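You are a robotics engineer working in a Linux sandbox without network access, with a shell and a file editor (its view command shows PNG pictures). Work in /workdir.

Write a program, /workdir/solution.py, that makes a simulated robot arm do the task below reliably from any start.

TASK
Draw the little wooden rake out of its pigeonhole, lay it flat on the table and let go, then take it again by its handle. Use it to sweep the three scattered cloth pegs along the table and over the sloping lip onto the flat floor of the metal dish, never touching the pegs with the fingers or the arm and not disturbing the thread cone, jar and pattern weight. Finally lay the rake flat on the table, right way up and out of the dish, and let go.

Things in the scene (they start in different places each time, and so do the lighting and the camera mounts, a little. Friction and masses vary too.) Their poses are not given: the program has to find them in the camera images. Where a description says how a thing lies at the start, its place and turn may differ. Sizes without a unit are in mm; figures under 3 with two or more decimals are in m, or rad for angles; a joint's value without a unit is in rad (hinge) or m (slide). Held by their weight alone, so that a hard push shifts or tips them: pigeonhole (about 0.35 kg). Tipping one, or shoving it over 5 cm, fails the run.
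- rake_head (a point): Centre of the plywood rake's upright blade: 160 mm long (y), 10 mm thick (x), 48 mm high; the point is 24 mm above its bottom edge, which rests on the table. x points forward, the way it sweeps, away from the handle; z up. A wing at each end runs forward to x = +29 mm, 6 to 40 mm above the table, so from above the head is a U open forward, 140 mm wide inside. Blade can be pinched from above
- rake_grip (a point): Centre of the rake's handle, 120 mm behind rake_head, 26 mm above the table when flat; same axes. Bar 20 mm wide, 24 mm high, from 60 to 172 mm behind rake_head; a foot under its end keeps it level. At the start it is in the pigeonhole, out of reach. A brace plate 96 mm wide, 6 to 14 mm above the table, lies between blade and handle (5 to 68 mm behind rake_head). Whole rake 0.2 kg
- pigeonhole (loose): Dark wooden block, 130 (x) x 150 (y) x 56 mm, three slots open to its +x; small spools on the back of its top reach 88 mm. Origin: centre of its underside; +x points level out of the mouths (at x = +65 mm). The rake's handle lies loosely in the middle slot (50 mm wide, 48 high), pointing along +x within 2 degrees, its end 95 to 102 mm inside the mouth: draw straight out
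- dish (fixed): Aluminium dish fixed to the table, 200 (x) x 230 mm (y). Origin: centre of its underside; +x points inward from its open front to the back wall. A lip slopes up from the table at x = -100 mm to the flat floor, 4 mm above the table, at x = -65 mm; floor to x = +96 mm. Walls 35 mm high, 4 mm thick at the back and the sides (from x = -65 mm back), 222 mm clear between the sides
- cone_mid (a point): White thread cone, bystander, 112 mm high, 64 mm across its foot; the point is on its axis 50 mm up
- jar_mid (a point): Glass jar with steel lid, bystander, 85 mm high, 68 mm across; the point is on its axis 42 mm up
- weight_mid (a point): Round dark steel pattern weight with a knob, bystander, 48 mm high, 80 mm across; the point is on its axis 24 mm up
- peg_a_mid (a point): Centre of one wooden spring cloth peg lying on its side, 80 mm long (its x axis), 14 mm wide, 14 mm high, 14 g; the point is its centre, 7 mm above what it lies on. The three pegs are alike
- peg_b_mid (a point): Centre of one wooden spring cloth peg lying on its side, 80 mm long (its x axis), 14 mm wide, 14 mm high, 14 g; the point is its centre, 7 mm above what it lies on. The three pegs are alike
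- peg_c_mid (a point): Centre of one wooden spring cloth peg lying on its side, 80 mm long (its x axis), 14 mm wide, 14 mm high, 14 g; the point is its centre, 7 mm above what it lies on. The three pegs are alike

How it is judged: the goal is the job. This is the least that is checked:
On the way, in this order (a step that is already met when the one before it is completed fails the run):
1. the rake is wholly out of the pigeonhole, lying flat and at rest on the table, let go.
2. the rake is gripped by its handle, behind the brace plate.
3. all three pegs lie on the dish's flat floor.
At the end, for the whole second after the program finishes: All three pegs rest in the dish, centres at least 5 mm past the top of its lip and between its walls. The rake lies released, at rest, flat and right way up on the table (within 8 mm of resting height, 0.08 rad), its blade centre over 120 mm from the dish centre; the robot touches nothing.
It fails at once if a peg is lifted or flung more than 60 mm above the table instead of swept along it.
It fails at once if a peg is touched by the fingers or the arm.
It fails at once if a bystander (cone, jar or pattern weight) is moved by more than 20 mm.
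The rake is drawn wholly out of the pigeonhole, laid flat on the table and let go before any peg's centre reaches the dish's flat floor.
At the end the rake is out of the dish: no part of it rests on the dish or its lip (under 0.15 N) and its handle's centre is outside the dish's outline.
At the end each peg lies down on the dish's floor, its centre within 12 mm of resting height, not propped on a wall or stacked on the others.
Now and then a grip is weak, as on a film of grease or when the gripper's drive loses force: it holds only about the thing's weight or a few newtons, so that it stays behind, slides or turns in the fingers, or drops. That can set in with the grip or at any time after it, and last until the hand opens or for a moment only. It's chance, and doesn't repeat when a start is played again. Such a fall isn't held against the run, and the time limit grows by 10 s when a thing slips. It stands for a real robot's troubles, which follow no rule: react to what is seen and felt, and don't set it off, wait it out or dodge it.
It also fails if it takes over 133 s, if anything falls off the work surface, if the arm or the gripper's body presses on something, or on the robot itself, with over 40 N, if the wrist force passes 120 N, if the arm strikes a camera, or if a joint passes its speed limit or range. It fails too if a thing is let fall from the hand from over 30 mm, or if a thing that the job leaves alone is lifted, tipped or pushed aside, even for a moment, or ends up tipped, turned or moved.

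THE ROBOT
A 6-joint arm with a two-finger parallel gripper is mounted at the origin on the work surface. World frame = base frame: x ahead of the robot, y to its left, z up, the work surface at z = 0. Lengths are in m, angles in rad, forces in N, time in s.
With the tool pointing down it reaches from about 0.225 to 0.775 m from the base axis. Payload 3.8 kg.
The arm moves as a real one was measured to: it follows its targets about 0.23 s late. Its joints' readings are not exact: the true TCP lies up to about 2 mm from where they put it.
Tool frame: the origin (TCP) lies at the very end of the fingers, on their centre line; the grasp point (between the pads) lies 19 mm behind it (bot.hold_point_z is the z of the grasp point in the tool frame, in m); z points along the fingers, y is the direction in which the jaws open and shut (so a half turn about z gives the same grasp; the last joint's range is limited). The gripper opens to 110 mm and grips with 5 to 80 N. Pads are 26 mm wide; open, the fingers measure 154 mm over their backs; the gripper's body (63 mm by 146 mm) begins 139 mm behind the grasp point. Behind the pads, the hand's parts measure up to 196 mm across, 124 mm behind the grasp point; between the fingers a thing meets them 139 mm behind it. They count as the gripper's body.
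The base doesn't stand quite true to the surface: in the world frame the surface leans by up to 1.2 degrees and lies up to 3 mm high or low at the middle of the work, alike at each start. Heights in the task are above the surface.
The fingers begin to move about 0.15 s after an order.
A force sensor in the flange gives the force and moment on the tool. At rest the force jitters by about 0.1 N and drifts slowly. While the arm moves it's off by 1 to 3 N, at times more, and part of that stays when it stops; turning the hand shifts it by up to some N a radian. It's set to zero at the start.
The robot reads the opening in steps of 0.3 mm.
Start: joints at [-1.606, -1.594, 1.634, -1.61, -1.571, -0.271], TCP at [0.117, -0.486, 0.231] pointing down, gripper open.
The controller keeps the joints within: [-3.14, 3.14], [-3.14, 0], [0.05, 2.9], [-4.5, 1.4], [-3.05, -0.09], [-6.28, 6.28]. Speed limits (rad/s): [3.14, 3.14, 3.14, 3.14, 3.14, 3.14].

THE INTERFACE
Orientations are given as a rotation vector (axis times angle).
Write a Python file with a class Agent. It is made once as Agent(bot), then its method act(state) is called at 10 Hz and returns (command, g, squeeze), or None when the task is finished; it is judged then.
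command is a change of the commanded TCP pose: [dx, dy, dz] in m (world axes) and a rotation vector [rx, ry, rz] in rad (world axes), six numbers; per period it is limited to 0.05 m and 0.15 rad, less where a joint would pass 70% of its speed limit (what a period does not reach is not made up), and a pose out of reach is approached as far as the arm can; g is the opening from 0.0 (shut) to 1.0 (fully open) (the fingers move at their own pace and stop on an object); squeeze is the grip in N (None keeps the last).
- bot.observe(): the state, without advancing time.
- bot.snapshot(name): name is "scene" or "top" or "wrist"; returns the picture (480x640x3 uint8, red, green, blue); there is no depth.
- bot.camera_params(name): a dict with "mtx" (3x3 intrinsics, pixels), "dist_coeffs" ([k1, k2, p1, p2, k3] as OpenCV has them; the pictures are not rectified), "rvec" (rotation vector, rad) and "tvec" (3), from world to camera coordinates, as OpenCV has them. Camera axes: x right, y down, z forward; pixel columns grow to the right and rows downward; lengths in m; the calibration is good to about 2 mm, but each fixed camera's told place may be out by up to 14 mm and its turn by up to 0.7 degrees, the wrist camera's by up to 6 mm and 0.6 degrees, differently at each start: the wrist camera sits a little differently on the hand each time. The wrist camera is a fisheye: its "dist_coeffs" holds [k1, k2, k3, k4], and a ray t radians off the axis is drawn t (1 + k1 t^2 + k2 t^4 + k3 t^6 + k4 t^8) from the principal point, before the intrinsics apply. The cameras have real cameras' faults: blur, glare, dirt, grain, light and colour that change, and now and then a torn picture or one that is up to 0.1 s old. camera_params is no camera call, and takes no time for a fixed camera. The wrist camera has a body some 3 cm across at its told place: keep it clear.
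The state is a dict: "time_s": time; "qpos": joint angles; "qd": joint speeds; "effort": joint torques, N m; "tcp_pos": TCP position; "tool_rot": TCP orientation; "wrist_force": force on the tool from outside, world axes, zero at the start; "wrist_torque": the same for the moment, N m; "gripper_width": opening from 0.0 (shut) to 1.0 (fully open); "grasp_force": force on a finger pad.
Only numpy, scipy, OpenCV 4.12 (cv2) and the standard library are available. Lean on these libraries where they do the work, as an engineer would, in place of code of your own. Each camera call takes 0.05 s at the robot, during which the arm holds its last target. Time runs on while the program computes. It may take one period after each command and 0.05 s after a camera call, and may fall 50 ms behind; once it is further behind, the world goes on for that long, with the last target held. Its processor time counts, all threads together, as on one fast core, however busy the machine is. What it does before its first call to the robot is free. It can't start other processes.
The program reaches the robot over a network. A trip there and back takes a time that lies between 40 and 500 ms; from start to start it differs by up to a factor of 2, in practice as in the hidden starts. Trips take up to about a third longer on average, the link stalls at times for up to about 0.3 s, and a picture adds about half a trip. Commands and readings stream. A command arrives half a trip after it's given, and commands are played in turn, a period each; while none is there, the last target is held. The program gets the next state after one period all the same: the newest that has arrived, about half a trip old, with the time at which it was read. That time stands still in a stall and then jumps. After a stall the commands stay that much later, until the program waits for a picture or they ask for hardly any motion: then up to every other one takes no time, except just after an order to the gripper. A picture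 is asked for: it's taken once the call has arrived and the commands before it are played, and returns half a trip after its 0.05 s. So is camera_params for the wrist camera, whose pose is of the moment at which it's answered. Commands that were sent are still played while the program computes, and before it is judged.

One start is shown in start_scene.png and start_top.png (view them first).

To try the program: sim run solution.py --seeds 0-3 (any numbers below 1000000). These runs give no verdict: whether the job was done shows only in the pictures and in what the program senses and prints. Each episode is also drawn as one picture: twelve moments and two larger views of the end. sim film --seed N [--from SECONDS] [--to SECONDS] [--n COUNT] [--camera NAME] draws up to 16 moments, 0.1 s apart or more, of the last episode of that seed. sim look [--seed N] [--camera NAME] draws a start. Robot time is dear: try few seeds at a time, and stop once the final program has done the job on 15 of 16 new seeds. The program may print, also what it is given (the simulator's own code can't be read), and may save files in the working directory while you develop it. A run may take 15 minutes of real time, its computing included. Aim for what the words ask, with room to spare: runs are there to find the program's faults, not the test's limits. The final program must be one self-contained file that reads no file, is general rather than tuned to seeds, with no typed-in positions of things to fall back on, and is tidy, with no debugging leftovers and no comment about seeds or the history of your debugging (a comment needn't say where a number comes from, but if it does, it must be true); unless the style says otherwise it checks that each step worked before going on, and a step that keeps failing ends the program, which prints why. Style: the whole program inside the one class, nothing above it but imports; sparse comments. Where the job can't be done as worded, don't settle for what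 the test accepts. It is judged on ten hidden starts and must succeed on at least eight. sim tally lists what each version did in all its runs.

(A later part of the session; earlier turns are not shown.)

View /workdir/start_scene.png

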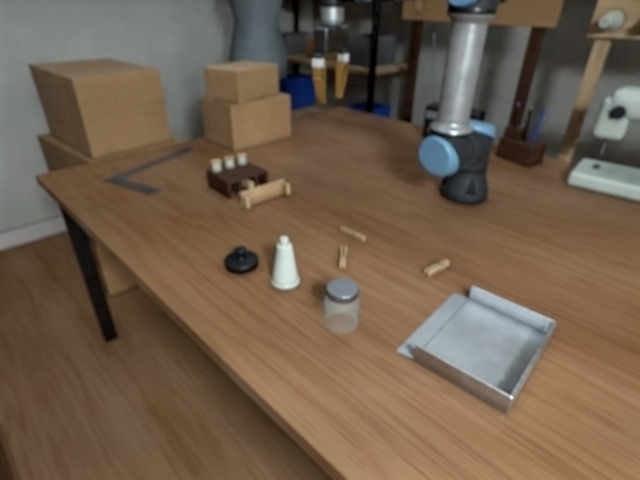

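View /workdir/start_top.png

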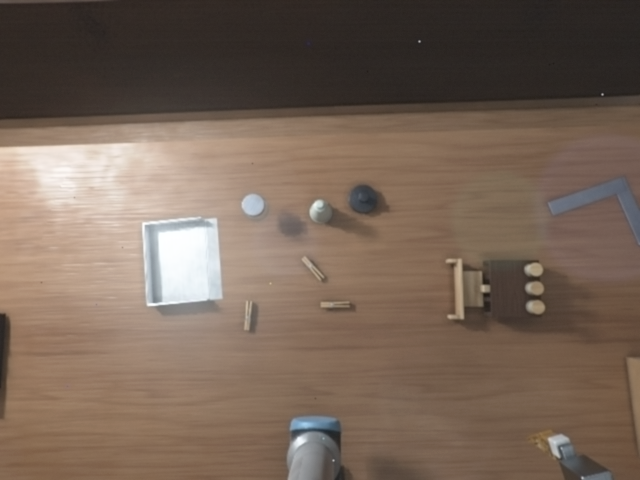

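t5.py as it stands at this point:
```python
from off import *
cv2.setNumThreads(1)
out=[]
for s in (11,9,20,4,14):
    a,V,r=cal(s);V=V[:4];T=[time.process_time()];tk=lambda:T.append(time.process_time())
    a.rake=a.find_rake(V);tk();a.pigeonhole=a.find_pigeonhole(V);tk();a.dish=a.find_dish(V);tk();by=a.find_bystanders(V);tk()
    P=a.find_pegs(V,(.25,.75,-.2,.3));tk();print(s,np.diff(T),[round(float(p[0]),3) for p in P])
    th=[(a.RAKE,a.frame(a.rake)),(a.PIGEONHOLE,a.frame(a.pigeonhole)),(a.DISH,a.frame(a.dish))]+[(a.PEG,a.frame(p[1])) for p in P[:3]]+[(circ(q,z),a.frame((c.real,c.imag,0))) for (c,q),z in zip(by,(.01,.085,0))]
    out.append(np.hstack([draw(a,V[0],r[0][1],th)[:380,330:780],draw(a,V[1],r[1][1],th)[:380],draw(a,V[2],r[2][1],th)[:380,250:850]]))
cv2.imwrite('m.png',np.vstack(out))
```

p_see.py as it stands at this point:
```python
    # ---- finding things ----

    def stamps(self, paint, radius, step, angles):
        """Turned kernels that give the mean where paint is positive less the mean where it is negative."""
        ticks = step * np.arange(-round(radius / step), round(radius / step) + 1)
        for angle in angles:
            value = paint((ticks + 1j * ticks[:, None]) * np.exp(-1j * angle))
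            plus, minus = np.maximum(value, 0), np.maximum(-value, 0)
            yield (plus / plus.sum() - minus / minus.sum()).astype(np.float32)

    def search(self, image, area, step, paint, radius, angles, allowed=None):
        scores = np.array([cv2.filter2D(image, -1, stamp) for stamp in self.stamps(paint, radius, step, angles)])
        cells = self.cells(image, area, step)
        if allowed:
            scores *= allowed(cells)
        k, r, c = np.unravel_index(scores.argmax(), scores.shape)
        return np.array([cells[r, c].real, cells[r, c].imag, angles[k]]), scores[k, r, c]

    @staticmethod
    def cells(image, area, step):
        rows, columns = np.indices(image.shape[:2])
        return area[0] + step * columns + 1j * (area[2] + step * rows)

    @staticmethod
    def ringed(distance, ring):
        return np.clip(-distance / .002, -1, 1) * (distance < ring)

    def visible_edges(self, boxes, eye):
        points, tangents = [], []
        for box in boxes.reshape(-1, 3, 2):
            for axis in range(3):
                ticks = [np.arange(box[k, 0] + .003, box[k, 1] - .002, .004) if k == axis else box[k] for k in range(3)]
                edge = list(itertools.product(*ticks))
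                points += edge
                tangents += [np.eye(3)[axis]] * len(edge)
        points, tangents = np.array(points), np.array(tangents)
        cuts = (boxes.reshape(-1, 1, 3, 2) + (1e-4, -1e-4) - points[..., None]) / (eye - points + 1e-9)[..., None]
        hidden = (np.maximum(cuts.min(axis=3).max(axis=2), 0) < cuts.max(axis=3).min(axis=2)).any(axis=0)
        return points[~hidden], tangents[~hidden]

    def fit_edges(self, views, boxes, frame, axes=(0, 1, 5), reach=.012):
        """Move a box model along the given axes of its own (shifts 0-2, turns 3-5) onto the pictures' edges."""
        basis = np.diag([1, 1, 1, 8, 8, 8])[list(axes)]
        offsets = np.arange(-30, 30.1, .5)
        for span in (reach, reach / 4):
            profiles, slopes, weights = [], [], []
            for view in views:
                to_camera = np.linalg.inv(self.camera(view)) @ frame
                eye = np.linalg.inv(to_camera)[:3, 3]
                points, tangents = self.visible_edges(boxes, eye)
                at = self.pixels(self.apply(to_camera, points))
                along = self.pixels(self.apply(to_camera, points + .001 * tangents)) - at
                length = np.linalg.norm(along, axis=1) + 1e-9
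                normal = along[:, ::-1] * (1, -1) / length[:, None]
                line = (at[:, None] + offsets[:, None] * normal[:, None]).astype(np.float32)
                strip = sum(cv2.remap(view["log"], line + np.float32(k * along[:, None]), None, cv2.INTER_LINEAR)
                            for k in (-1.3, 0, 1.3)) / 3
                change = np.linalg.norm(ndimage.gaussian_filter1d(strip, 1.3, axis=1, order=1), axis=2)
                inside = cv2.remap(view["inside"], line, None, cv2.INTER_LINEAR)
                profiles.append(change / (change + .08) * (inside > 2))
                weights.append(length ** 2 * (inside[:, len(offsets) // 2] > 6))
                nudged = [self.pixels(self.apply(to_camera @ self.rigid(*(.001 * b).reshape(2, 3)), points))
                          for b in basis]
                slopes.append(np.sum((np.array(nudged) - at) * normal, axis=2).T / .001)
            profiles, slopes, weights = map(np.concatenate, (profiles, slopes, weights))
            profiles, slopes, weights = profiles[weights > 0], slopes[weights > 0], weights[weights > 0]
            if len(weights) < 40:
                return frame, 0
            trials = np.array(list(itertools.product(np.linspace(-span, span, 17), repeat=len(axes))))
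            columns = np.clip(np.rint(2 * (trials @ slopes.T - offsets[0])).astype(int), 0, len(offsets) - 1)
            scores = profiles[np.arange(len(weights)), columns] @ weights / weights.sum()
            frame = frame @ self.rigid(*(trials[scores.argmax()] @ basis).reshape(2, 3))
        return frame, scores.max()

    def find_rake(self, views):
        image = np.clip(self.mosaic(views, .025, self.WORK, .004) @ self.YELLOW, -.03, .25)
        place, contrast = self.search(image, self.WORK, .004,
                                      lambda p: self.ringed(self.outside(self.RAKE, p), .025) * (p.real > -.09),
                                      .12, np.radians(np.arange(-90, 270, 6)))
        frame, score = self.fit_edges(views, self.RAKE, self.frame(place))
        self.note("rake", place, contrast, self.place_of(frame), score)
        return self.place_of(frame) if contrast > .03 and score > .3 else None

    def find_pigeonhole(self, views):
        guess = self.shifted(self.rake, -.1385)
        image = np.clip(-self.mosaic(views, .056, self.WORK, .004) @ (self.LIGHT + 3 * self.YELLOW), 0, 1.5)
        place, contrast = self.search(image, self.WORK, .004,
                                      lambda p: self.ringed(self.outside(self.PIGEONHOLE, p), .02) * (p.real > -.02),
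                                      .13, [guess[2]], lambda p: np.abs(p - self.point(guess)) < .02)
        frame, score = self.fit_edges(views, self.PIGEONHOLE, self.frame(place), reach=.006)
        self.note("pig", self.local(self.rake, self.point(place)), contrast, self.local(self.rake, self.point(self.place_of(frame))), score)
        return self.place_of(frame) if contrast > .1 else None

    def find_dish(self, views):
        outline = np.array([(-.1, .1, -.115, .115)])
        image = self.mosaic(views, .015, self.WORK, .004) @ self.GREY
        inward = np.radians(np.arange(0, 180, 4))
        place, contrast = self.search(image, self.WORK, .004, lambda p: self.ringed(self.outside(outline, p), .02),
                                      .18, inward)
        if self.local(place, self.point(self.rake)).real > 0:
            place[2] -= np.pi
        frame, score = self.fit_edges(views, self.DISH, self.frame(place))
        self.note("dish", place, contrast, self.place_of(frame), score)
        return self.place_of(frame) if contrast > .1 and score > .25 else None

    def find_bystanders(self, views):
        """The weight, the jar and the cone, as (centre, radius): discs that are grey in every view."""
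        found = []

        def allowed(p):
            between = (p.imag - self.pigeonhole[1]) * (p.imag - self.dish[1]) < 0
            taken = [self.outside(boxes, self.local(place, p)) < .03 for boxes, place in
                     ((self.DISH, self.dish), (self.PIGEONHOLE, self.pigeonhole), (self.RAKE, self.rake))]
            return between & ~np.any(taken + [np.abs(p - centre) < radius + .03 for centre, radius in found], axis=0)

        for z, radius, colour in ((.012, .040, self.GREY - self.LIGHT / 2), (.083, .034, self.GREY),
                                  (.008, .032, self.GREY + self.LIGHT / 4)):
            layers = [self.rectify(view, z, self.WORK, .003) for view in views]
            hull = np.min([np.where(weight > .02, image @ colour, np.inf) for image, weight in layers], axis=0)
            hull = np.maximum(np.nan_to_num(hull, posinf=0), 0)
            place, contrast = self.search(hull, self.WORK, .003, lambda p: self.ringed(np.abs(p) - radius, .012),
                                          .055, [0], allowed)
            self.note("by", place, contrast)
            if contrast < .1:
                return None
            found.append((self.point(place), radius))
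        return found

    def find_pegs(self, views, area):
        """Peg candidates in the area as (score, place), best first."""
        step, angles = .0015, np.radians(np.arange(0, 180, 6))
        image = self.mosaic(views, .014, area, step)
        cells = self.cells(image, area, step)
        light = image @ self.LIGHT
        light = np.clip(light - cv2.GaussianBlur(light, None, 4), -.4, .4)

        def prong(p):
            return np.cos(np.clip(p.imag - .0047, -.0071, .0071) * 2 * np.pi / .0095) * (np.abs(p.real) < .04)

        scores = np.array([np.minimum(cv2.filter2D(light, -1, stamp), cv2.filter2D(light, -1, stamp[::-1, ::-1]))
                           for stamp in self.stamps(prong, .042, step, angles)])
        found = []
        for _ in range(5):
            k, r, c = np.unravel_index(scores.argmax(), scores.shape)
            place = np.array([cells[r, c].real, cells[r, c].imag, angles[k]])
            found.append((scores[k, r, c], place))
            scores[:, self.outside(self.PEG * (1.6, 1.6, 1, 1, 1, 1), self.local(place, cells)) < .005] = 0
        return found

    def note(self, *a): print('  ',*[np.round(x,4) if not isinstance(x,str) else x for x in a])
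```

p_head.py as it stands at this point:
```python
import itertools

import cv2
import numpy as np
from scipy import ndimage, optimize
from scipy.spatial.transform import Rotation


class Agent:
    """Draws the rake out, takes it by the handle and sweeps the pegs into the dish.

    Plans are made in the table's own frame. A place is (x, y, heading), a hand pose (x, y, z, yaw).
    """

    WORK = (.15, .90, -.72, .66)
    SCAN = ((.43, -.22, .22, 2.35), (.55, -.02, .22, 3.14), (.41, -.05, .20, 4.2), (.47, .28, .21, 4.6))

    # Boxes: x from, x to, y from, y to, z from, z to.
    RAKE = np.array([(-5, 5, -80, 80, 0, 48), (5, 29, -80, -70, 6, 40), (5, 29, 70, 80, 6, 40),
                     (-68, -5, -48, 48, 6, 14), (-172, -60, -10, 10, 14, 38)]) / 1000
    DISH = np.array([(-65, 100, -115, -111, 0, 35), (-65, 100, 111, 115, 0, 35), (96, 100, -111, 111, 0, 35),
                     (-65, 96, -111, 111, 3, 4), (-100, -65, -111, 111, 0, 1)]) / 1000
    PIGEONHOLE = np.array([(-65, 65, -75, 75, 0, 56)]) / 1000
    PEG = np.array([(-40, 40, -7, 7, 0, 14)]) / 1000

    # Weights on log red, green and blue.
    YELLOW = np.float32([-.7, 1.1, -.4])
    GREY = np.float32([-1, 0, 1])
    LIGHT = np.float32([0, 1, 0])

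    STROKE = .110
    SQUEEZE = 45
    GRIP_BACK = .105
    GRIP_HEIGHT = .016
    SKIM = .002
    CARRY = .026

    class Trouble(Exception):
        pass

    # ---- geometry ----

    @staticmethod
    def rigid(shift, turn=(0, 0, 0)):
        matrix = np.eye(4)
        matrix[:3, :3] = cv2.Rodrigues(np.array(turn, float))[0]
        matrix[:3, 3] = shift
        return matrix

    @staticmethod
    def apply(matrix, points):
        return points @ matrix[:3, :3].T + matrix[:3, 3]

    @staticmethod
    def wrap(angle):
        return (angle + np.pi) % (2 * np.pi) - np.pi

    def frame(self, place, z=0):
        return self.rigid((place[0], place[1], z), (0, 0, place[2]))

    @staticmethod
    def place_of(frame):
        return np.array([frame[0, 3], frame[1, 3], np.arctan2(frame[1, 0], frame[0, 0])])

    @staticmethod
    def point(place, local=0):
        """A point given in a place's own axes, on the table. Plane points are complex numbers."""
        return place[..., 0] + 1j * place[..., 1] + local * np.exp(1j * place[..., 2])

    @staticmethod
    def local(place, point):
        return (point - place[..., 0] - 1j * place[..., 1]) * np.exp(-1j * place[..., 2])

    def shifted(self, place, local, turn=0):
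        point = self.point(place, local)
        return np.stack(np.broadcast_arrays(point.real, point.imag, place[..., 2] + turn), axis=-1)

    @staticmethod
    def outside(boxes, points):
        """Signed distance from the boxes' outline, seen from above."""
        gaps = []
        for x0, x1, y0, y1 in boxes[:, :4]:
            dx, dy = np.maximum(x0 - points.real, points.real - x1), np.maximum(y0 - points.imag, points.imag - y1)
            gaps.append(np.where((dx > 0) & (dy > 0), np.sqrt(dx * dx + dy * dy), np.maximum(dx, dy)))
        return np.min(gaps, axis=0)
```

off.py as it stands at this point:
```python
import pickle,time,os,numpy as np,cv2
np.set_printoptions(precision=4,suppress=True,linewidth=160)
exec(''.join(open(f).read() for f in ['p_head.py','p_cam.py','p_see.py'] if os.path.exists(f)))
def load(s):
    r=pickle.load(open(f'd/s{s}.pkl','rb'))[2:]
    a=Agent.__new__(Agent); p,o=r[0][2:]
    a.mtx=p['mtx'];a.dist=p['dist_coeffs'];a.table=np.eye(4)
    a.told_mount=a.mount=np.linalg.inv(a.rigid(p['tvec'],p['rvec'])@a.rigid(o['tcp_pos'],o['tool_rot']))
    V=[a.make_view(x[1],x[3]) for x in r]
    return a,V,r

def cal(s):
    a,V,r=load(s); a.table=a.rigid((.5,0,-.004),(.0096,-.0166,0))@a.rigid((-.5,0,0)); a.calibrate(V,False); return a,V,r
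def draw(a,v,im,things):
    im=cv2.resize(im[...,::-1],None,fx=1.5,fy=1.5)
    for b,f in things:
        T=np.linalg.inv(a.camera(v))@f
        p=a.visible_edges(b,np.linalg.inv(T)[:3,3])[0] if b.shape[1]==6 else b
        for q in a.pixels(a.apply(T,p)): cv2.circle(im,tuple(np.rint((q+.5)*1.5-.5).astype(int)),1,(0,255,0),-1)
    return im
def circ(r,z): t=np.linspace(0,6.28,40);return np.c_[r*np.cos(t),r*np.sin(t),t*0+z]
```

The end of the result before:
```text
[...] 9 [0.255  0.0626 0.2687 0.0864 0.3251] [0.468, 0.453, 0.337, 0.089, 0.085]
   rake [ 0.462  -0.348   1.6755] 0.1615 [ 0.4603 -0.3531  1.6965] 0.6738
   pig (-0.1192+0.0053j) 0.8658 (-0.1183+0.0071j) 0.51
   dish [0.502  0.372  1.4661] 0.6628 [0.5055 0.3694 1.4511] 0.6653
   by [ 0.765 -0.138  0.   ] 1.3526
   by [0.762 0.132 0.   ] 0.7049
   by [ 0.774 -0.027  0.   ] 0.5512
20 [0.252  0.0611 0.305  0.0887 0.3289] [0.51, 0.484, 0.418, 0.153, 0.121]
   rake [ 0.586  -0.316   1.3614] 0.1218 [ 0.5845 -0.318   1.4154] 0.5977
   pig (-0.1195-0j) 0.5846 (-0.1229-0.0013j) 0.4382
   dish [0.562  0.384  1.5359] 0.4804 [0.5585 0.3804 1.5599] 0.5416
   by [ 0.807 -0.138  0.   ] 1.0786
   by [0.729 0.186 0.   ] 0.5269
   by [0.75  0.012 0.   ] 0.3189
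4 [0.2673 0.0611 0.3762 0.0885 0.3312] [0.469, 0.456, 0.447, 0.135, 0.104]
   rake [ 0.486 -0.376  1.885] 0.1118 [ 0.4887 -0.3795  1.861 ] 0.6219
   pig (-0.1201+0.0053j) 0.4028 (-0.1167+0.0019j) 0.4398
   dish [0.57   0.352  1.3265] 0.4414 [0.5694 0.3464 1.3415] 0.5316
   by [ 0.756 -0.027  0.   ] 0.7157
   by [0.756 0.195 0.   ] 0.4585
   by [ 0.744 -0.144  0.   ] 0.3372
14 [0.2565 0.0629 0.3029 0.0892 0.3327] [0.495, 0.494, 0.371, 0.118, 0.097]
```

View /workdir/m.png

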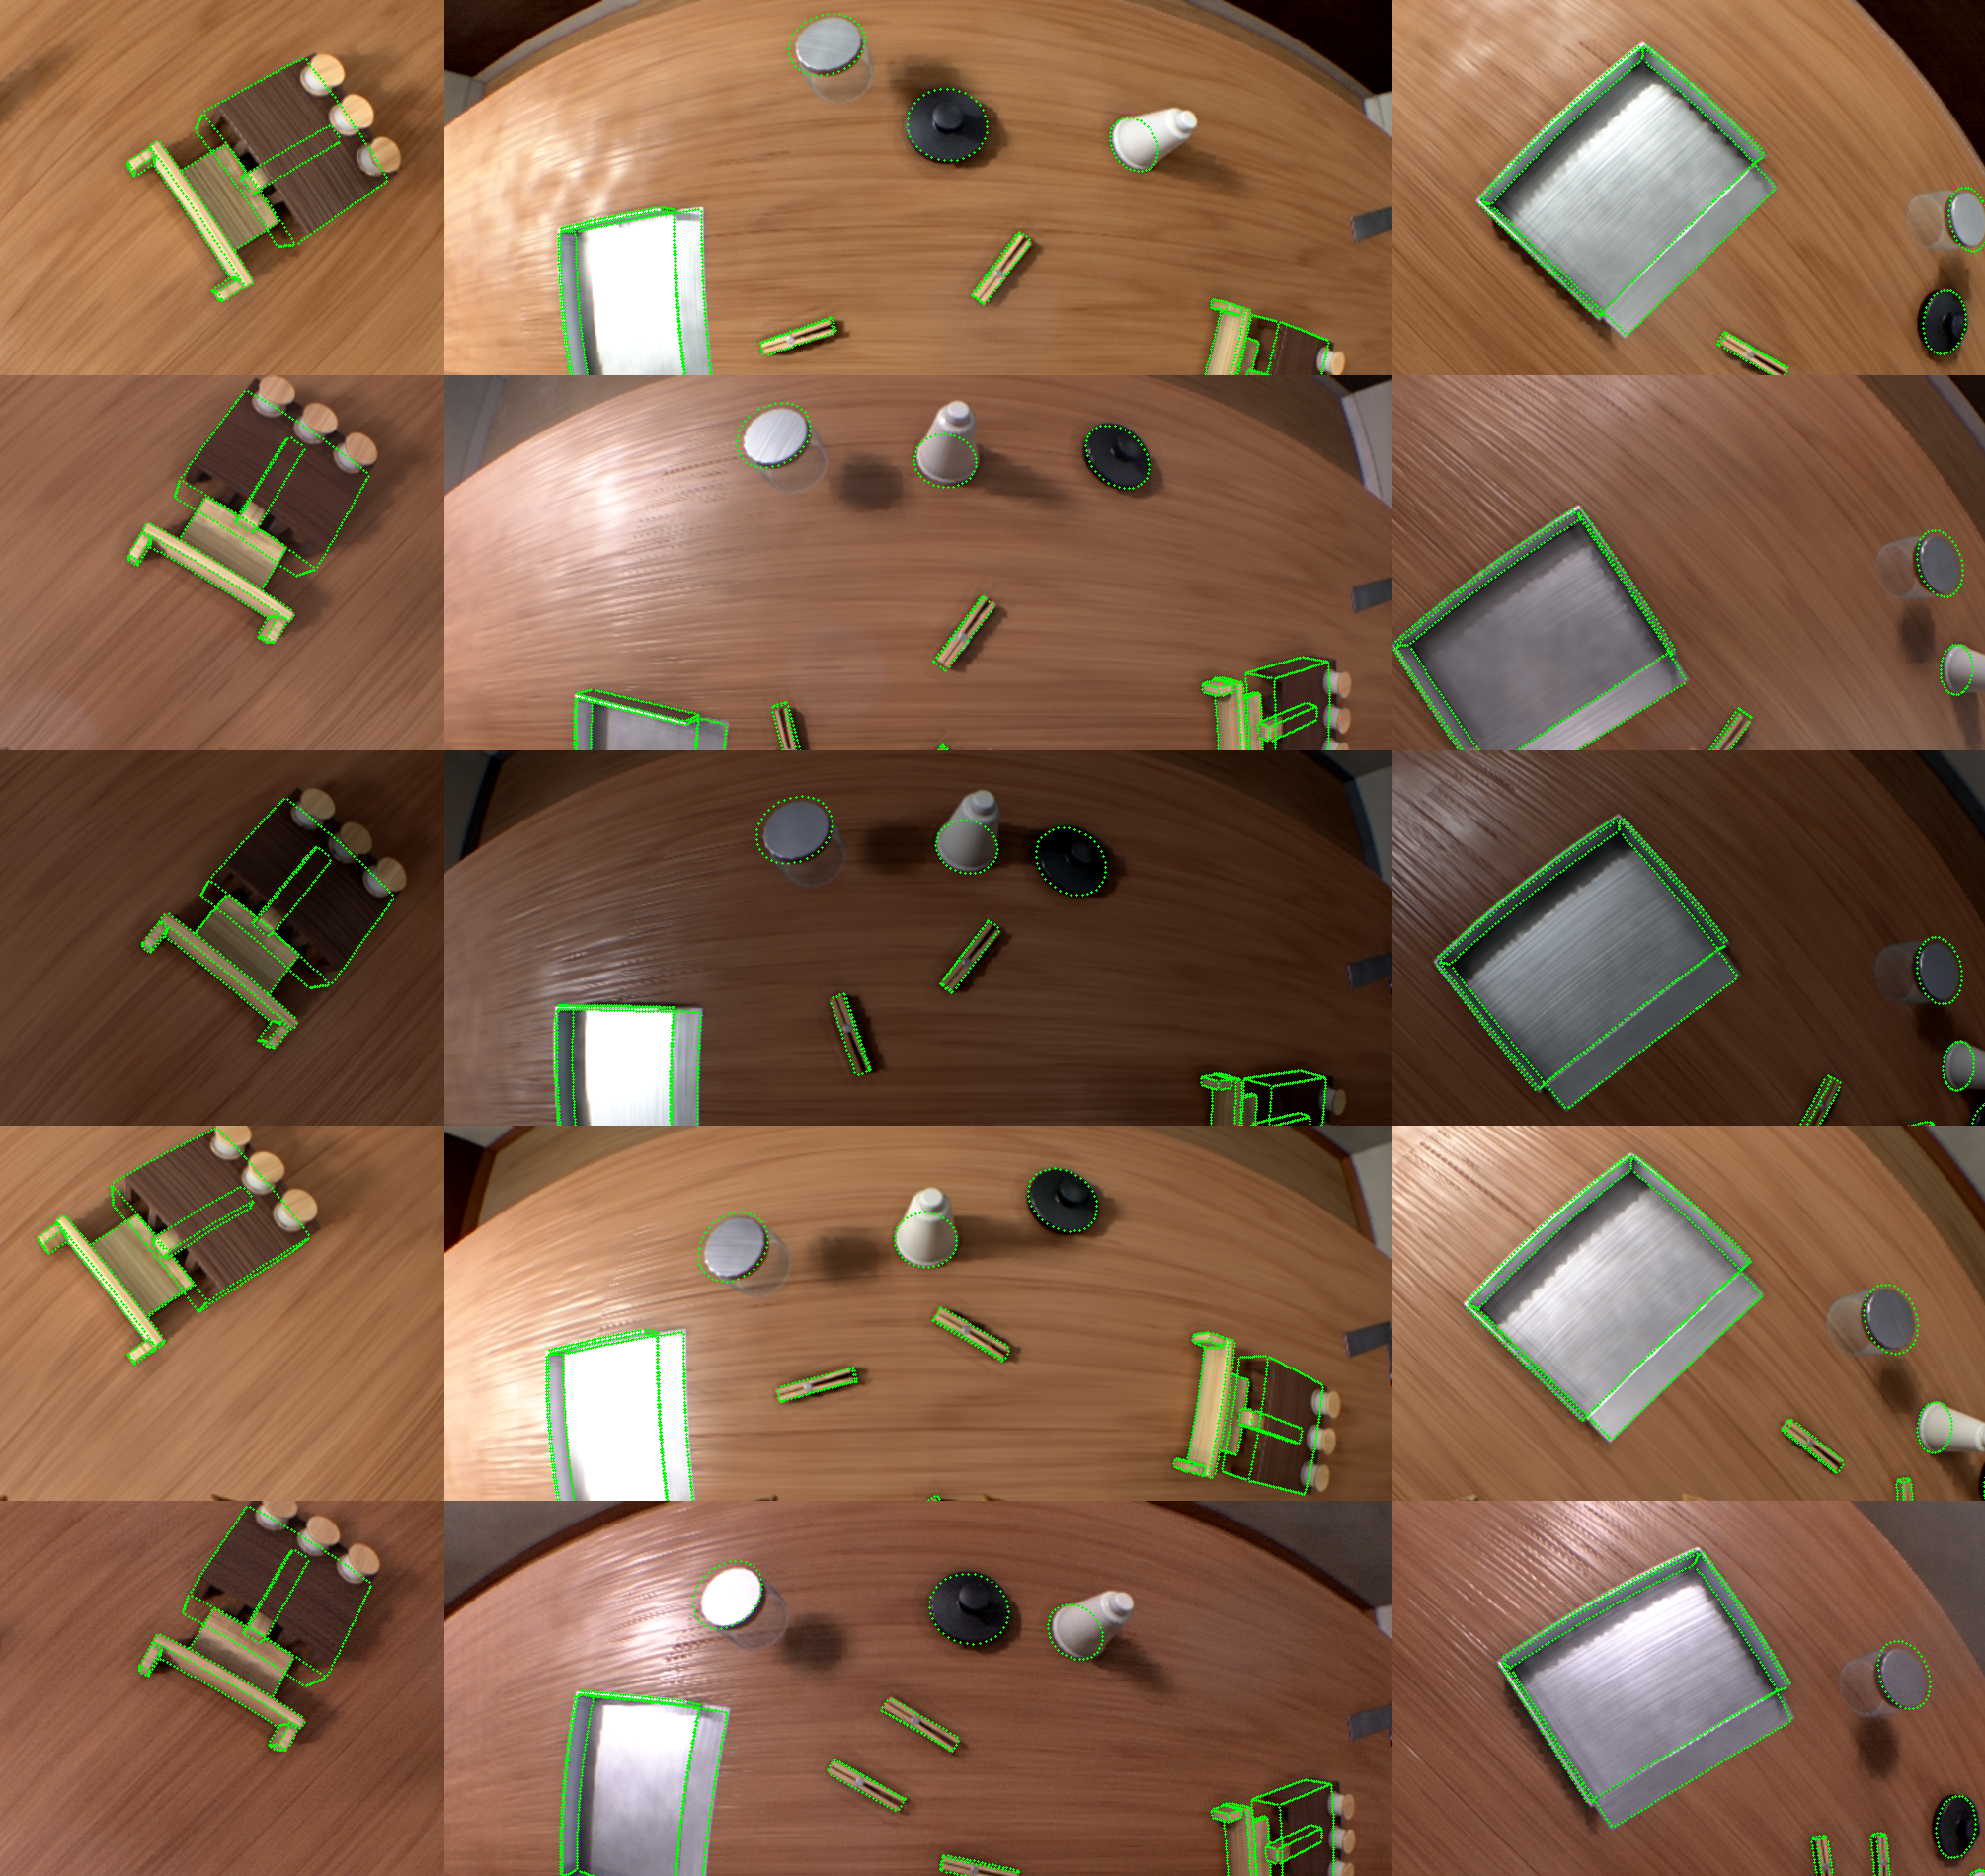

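```bash
cd /workdir; ls; python3 - <<'E'
s=open('p_see.py').read()
i=s.index("    def find_pigeonhole");j=s.index("    def find_dish")
s=s[:i]+'''    def find_pigeonhole(self, views):
        """The pigeonhole, while the rake's handle is still in it."""
        frame, score = self.fit_edges(views, self.PIGEONHOLE, self.frame(self.shifted(self.rake, -.1385)), reach=.01)
        self.note("pig", self.local(self.rake, self.point(self.place_of(frame))), self.place_of(frame)[2] - self.rake[2], score)
        return self.place_of(frame) if score > .25 else None

'''+s[j:]
open('p_see.py','w').write(s)
E
OMP_NUM_THREADS=1 python3 t5.py | grep pig
cat > p_plan.py <<'E'
    # ---- planning ----

    def in_dish(self, points):
        p = self.local(self.dish, points)
        return (p.real > -.052) & (p.real < .1) & (np.abs(p.imag) < .111)

    def room(self, points):
        """Distance to the nearest standing thing; 6 mm less to those that can be shoved."""
        loose = [np.abs(points - centre) - radius for centre, radius in self.bystanders]
        loose.append(self.outside(self.PIGEONHOLE, self.local(self.pigeonhole, points)))
        walls = self.outside(self.DISH[:3], self.local(self.dish, points))
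        return np.minimum(np.minimum(np.min(loose, axis=0) - .006, walls), np.abs(points) - .16)

    def rake_room(self, places):
        """Least room round the held rake at each place; none where the arm cannot hold it."""
        cells = (self.point(places[..., None, :], self.RAKE_RIM) - complex(*self.WORK[::2])) / .002
        rows = np.clip(np.rint(cells.imag).astype(int), 0, self.room_map.shape[0] - 1)
        columns = np.clip(np.rint(cells.real).astype(int), 0, self.room_map.shape[1] - 1)
        reach = np.abs(self.point(places, -self.GRIP_BACK))
        return np.where((reach > .27) & (reach < .74), self.room_map[rows, columns].min(axis=-1), -1)

    def peg_room(self, places, pegs, boxes):
        spines = self.point(pegs[..., None, :], np.linspace(-.034, .034, 7))
        spines = spines.reshape(*spines.shape[:-2], -1)
        return self.outside(boxes, self.local(places[..., None, :], spines)).min(axis=-1, initial=1) - .008

    def push(self, paths, pegs, friction):
        """Quasi-static forecast of the pegs' places at each step of each path: [step, path, peg]."""
        centre = np.tile(self.point(pegs), (len(paths), 1))[..., None]
        angle = np.tile(pegs[:, 2], (len(paths), 1))[..., None]
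        steps = paths.transpose(1, 0, 2)[:, :, None, None]
        tips, gyration = np.array([.024 + .075j, .024 - .075j]), .027 ** 2
        history = []
        for before, rake in zip(np.r_[steps[:1], steps[:-1]], steps):
            c, u = self.local(rake, centre), np.exp(1j * (angle - rake[..., 2]))
            along = ((tips - c) / u).real
            arm = u * np.concatenate([np.clip(along, -.033, .033), np.zeros_like(along) + (-.033, .033)], axis=-1)
            p = c + arm
            blade = 1j * np.clip(p.imag, -.075, .075)
            wing = np.clip(p.real, 0, .024) + .075j * np.sign(p.imag)
            gap = np.where(np.abs(p - blade) < np.abs(p - wing), p - blade, p - wing) + 1e-9
            normal, depth = gap / np.abs(gap), np.maximum(.012 - np.abs(gap), 0)
            lever = arm / normal
            wanted = depth + 1j * ((self.local(before, centre) - c) / normal).imag
            sticking = wanted - 1j * lever * (wanted * lever.conj()).imag / (gyration + np.abs(lever) ** 2)
            force = 1 + 1j * np.clip(sticking.imag / np.maximum(sticking.real, 1e-6), -friction, friction)
            moment = (force * lever.conj()).imag / gyration
            size = depth / np.maximum(1 - moment * lever.imag, .5) / np.maximum((depth > 0).sum(-1, keepdims=True), 1)
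            centre = centre + (size * force * normal).sum(-1, keepdims=True) * np.exp(1j * rake[..., 2])
            angle = angle + (size * moment).sum(-1, keepdims=True)
            history.append(np.concatenate([centre.real, centre.imag, angle], axis=-1))
        return np.array(history)

    def strokes(self, peg, count, into_dish):
        """Random strokes that take up the peg, each as the five control places of a Bezier curve."""
        uniform = lambda low, high: self.random.uniform(low, high, count)
        gate = self.shifted(self.dish, -.085 + 1j * uniform(-.016, .016), uniform(-.2, .2))
        aim = np.angle(self.local(self.dish, self.point(peg)) * -1 + (-.06 if into_dish else -.22))
        heading = self.dish[2] + np.clip(aim * uniform(.3, 1.2) + uniform(-.6, .6), -1.9, 1.9)
        at_peg = self.shifted(np.c_[np.tile(peg[:2], (count, 1)), heading], 1j * uniform(-.05, .05))
        start = self.shifted(at_peg, -uniform(.03, .085))
        second = self.shifted(at_peg, uniform(0, .08), uniform(-.2, .2))
        if into_dish:
            fourth = self.shifted(gate, -uniform(.02, .12) * np.exp(1j * uniform(-.5, .5)), uniform(-.3, .3))
        else:
            gate = self.shifted(second, uniform(.02, .12), uniform(-.3, .3))
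            fourth = (second + 2 * gate) / 3
        third = self.shifted((second + fourth) / 2, 1j * uniform(-.1, .1) * uniform(0, into_dish), uniform(-.3, .3))
        return np.stack([start, second, third, fourth, gate], axis=1)

    @staticmethod
    def curve(controls, count):
        return interpolate.BPoly(controls.swapaxes(0, 1)[:, None], [0, 1])(np.linspace(0, 1, count)).swapaxes(0, 1)

    def plan_sweep(self, pegs, into_dish):
        """The best stroke found, as (cost, path, forecast); it costs 1 or more for each peg left outside."""
        shortlist = []
        for peg in pegs:
            paths = self.curve(self.strokes(peg, 900, into_dish), 90)
            if into_dish:
                end = self.shifted(self.dish, -.040 + 1j * self.local(self.dish, self.point(paths[:, -1])).imag / 2)
                paths = np.concatenate([paths, np.linspace(paths[:, -1], end, 11, axis=1)[:, 1:]], axis=1)
            sparse = paths[:, ::3]
            room = self.rake_room(sparse).min(axis=1)
            landing = self.peg_room(paths[:, 0], self.pegs, np.r_[self.RAKE, self.FINGERS])
            moves = self.local(sparse[:, :-1], self.point(sparse[:, 1:]))
            reach = np.abs(self.local(paths[:, :1], self.point(peg, np.array([-.04, .04]))).imag).max(axis=1)
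            cost = (4 * np.sum(np.abs(moves) * np.angle(moves) ** 2, axis=1)
                    + .1 * np.abs(np.diff(sparse[..., 2])).sum(axis=1) + 8 * np.maximum(reach - .05, 0)
                    + 40 * np.maximum(.020 - room, 0) + 30 * np.maximum(.016 - landing, 0))
            keep = np.flatnonzero((room > .006) & (landing > .007))
            keep = keep[np.argsort(cost[keep])[:70]]
            shortlist.append((paths[keep], cost[keep]))
        paths, cost = map(np.concatenate, zip(*shortlist))
        if not len(paths):
            return np.inf, None, None
        for friction, error in ((.15, .005j), (.8, -.005j), (.4, 0)):
            history = self.push(self.shifted(paths, error), pegs, friction)
            end, some = history[-1], history[::5]
            spines = self.point(some[..., None, :], np.linspace(-.034, .034, 5))
            pinched = np.maximum(.016 - self.room(spines).min(axis=3), 0) * (some != pegs).any(axis=3)
            behind = self.peg_room(paths.swapaxes(0, 1)[::5], some, self.FINGERS).min(axis=0)
            p = self.local(self.dish, self.point(end))
            awkward = np.maximum(np.abs(p.imag) - .04 + .5 * (p.real + .1), 0)
            left = np.where(self.in_dish(self.point(end)), 0, 1 + 12 * awkward + np.abs(p.imag))
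            in_rake = self.local(paths[:, -1:], self.point(end))
            loose = np.minimum(12 * np.maximum(np.abs(in_rake.imag) - .04, 0), .5) * (end != pegs).any(axis=2)
            cost += ((left + loose + 80 * pinched.max(axis=0)).sum(axis=1) + 100 * (behind < .005)) / 3
        best = cost.argmin()
        return cost[best], paths[best], end[best]

    def plan_carry(self, start, goal):
        """A path for the lifted rake past the standing things and, where that costs little, past the pegs."""
        controls = np.tile(np.linspace(start, goal, 4), (300, 1, 1))
        controls[:, 1:3] += self.random.normal(0, (.15, .15, .5), (300, 2, 3)) * np.linspace(0, 1, 300)[:, None, None]
        paths = self.curve(controls, 30)
        room = self.rake_room(paths)
        over_pegs = self.peg_room(paths[:, ::2], self.loose_pegs(), self.RAKE) < 0
        length = np.linalg.norm(np.diff(paths, axis=1) * (1, 1, .12), axis=2).sum(axis=1)
        cost = length + 30 * np.maximum(.025 - room, 0).mean(axis=1) + .2 * over_pegs.mean(axis=1)
        blocked = room.min(axis=1) < min(.008, room[0, 0] - .002, room[0, -1] - .002)
        if blocked.all():
            raise self.Trouble("no free way to carry the rake")
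        return paths[np.where(blocked, np.inf, cost).argmin()]

    def plan_parking(self, start):
        """The nearest place where the rake lies clear of the dish, the pegs and all else."""
        places = self.shifted(self.dish, self.random.uniform(-.55, -.17, 1500) + 1j * self.random.normal(0, .08, 1500),
                              self.random.normal(0, .2, 1500))
        places[0] = start
        rim = self.local(self.dish, self.point(places[:, None], self.RAKE_RIM))
        room = np.min([self.rake_room(places), self.outside(self.DISH, rim).min(axis=1) - .015,
                       self.peg_room(places, self.pegs, np.r_[self.RAKE, self.FINGERS])], axis=0)
        cost = np.linalg.norm((places - start) * (1, 1, .12), axis=1) + 30 * np.maximum(.025 - room, 0)
        return places[cost.argmin()]

    def bare_spot(self, near):
        ticks = np.arange(-.15, .15, .005)
        spots = (near + ticks + 1j * ticks[:, None]).ravel()
        lying = [(self.DISH, self.dish), (self.RAKE, self.rake)] + [(self.PEG, peg) for peg in self.pegs]
        room = np.min([self.room(spots) - .04, np.abs(spots) - .27, .76 - np.abs(spots)]
                      + [self.outside(boxes, self.local(place, spots)) for boxes, place in lying], axis=0)
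        return spots[np.argmin(np.abs(spots - near) + 100 * np.maximum(.05 - room, 0))]

E
python3 - <<'E'
s=open('p_head.py').read()
s=s.replace("import ndimage, optimize","import interpolate, ndimage, optimize").replace('''0, 14)]) / 1000

''','''0, 14)]) / 1000
    FINGERS = np.array([(-125, -85, -35, 35, 16, 100)]) / 1000
    RAKE_RIM = np.array([x + 1j * side * y for side in (-1, 1) for x, y in
                         ((29, 80), (12, 80), (-5, 80), (29, 60), (20, 36), (20, 12), (-10, 60), (-38, 48), (-68, 48),
                          (-95, 40), (-120, 40), (-145, 15), (-172, 10))]) / 1000

''')
open('p_head.py','w').write(s)
s=open('off.py').read().replace("'p_see.py']","'p_see.py','p_plan.py']");open('off.py','w').write(s)
E
cat > t6.py <<'E'
from off import *
cv2.setNumThreads(1)
Agent.note=lambda *a:0
def px(p): return np.int32(np.c_[(.55-np.imag(p))*500,(.87-np.real(p))*500])
def box(a,im,B,pl,c):
    for x0,x1,y0,y1 in B[:,:4]: cv2.polylines(im,[px(a.point(pl,np.array([x0+1j*y0,x1+1j*y0,x1+1j*y1,x0+1j*y1])))],1,c)
out=[]
for s in (11,9,20,4,14):
    a,V,r=cal(s);V=V[:4];a.random=np.random.default_rng(0)
    a.rake=a.find_rake(V);a.pigeonhole=a.find_pigeonhole(V);a.dish=a.find_dish(V);a.bystanders=a.find_bystanders(V)
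    a.pegs=np.array([p[1] for p in a.find_pegs(V,(.25,.75,-.2,.3))[:3]])
    if s==9: a.pegs[np.argmax(a.pegs[:,1])]=a.shifted(a.dish,-.18-.17j,.4)
    a.room_map=a.room(a.cells(np.zeros((690,375)),a.WORK,.002));row=[]
    for k in range(4):
        im=np.full((350,500,3),255,'u1');row.append(im)
        L=~a.in_dish(a.point(a.pegs))
        if not L.any(): continue
        t=time.process_time();c,path,end=a.plan_sweep(a.pegs[L],True);print(s,L.sum(),round(c,2),round(time.process_time()-t,2),a.rake_room(path).min().round(3),'stage',round(a.plan_sweep(a.pegs[L],False)[0],2))
        box(a,im,a.DISH,a.dish,(0,0,0));box(a,im,a.PIGEONHOLE,a.pigeonhole,(0,0,0))
        for c,q in a.bystanders: cv2.circle(im,tuple(px(np.array([c]))[0]),int(q*500),(0,0,0))
        for p in path[::14]: box(a,im,a.RAKE[:3],p,(200,200,100))
        box(a,im,a.RAKE,path[0],(255,0,0))
        for p in a.pegs: box(a,im,a.PEG,p,(0,0,255))
        for p in end: box(a,im,a.PEG,p,(0,160,0))
        a.pegs[L]=end
    out.append(np.hstack(row))
cv2.imwrite('m.png',np.vstack(out))
E
OMP_NUM_THREADS=1 python3 t6.py
```

View /workdir/m.png

```text
d
m.png
m2.png
off.py
p_cam.py
p_head.py
p_see.py
pics
probe.py
start_scene.png
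start_top.png
t1.py
t2.py
t3.py
t4.py
t5.py
tops
touch.py
   pig (-0.1385-0.0062j) 0.0275 0.5242
   pig (-0.1379+0.0012j) -0.0225 0.4863
   pig (-0.1369+0.0075j) -0.0225 0.5767
   pig (-0.1369-0.0019j) 0.0125 0.5511
   pig (-0.1376+0.0012j) 0.005 0.5147
11 3 1.43 0.28 0.024 stage 3.11
11 1 1.36 0.1 0.018 stage 1.01
11 1 0.24 0.1 0.02 stage 0.84
9 3 3.3 0.29 0.018 stage 4.6
9 1 0.13 0.09 0.022 stage 0.15
20 3 1.82 0.26 0.02 stage 3.48
20 1 0.09 0.08 0.025 stage 1.01
4 3 1.58 0.3 0.017 stage 3.15
4 1 0.05 0.11 0.025 stage 1.02
14 3 1.18 0.27 0.018 stage 3.22
14 1 0.03 0.1 0.026 stage 1.01
```

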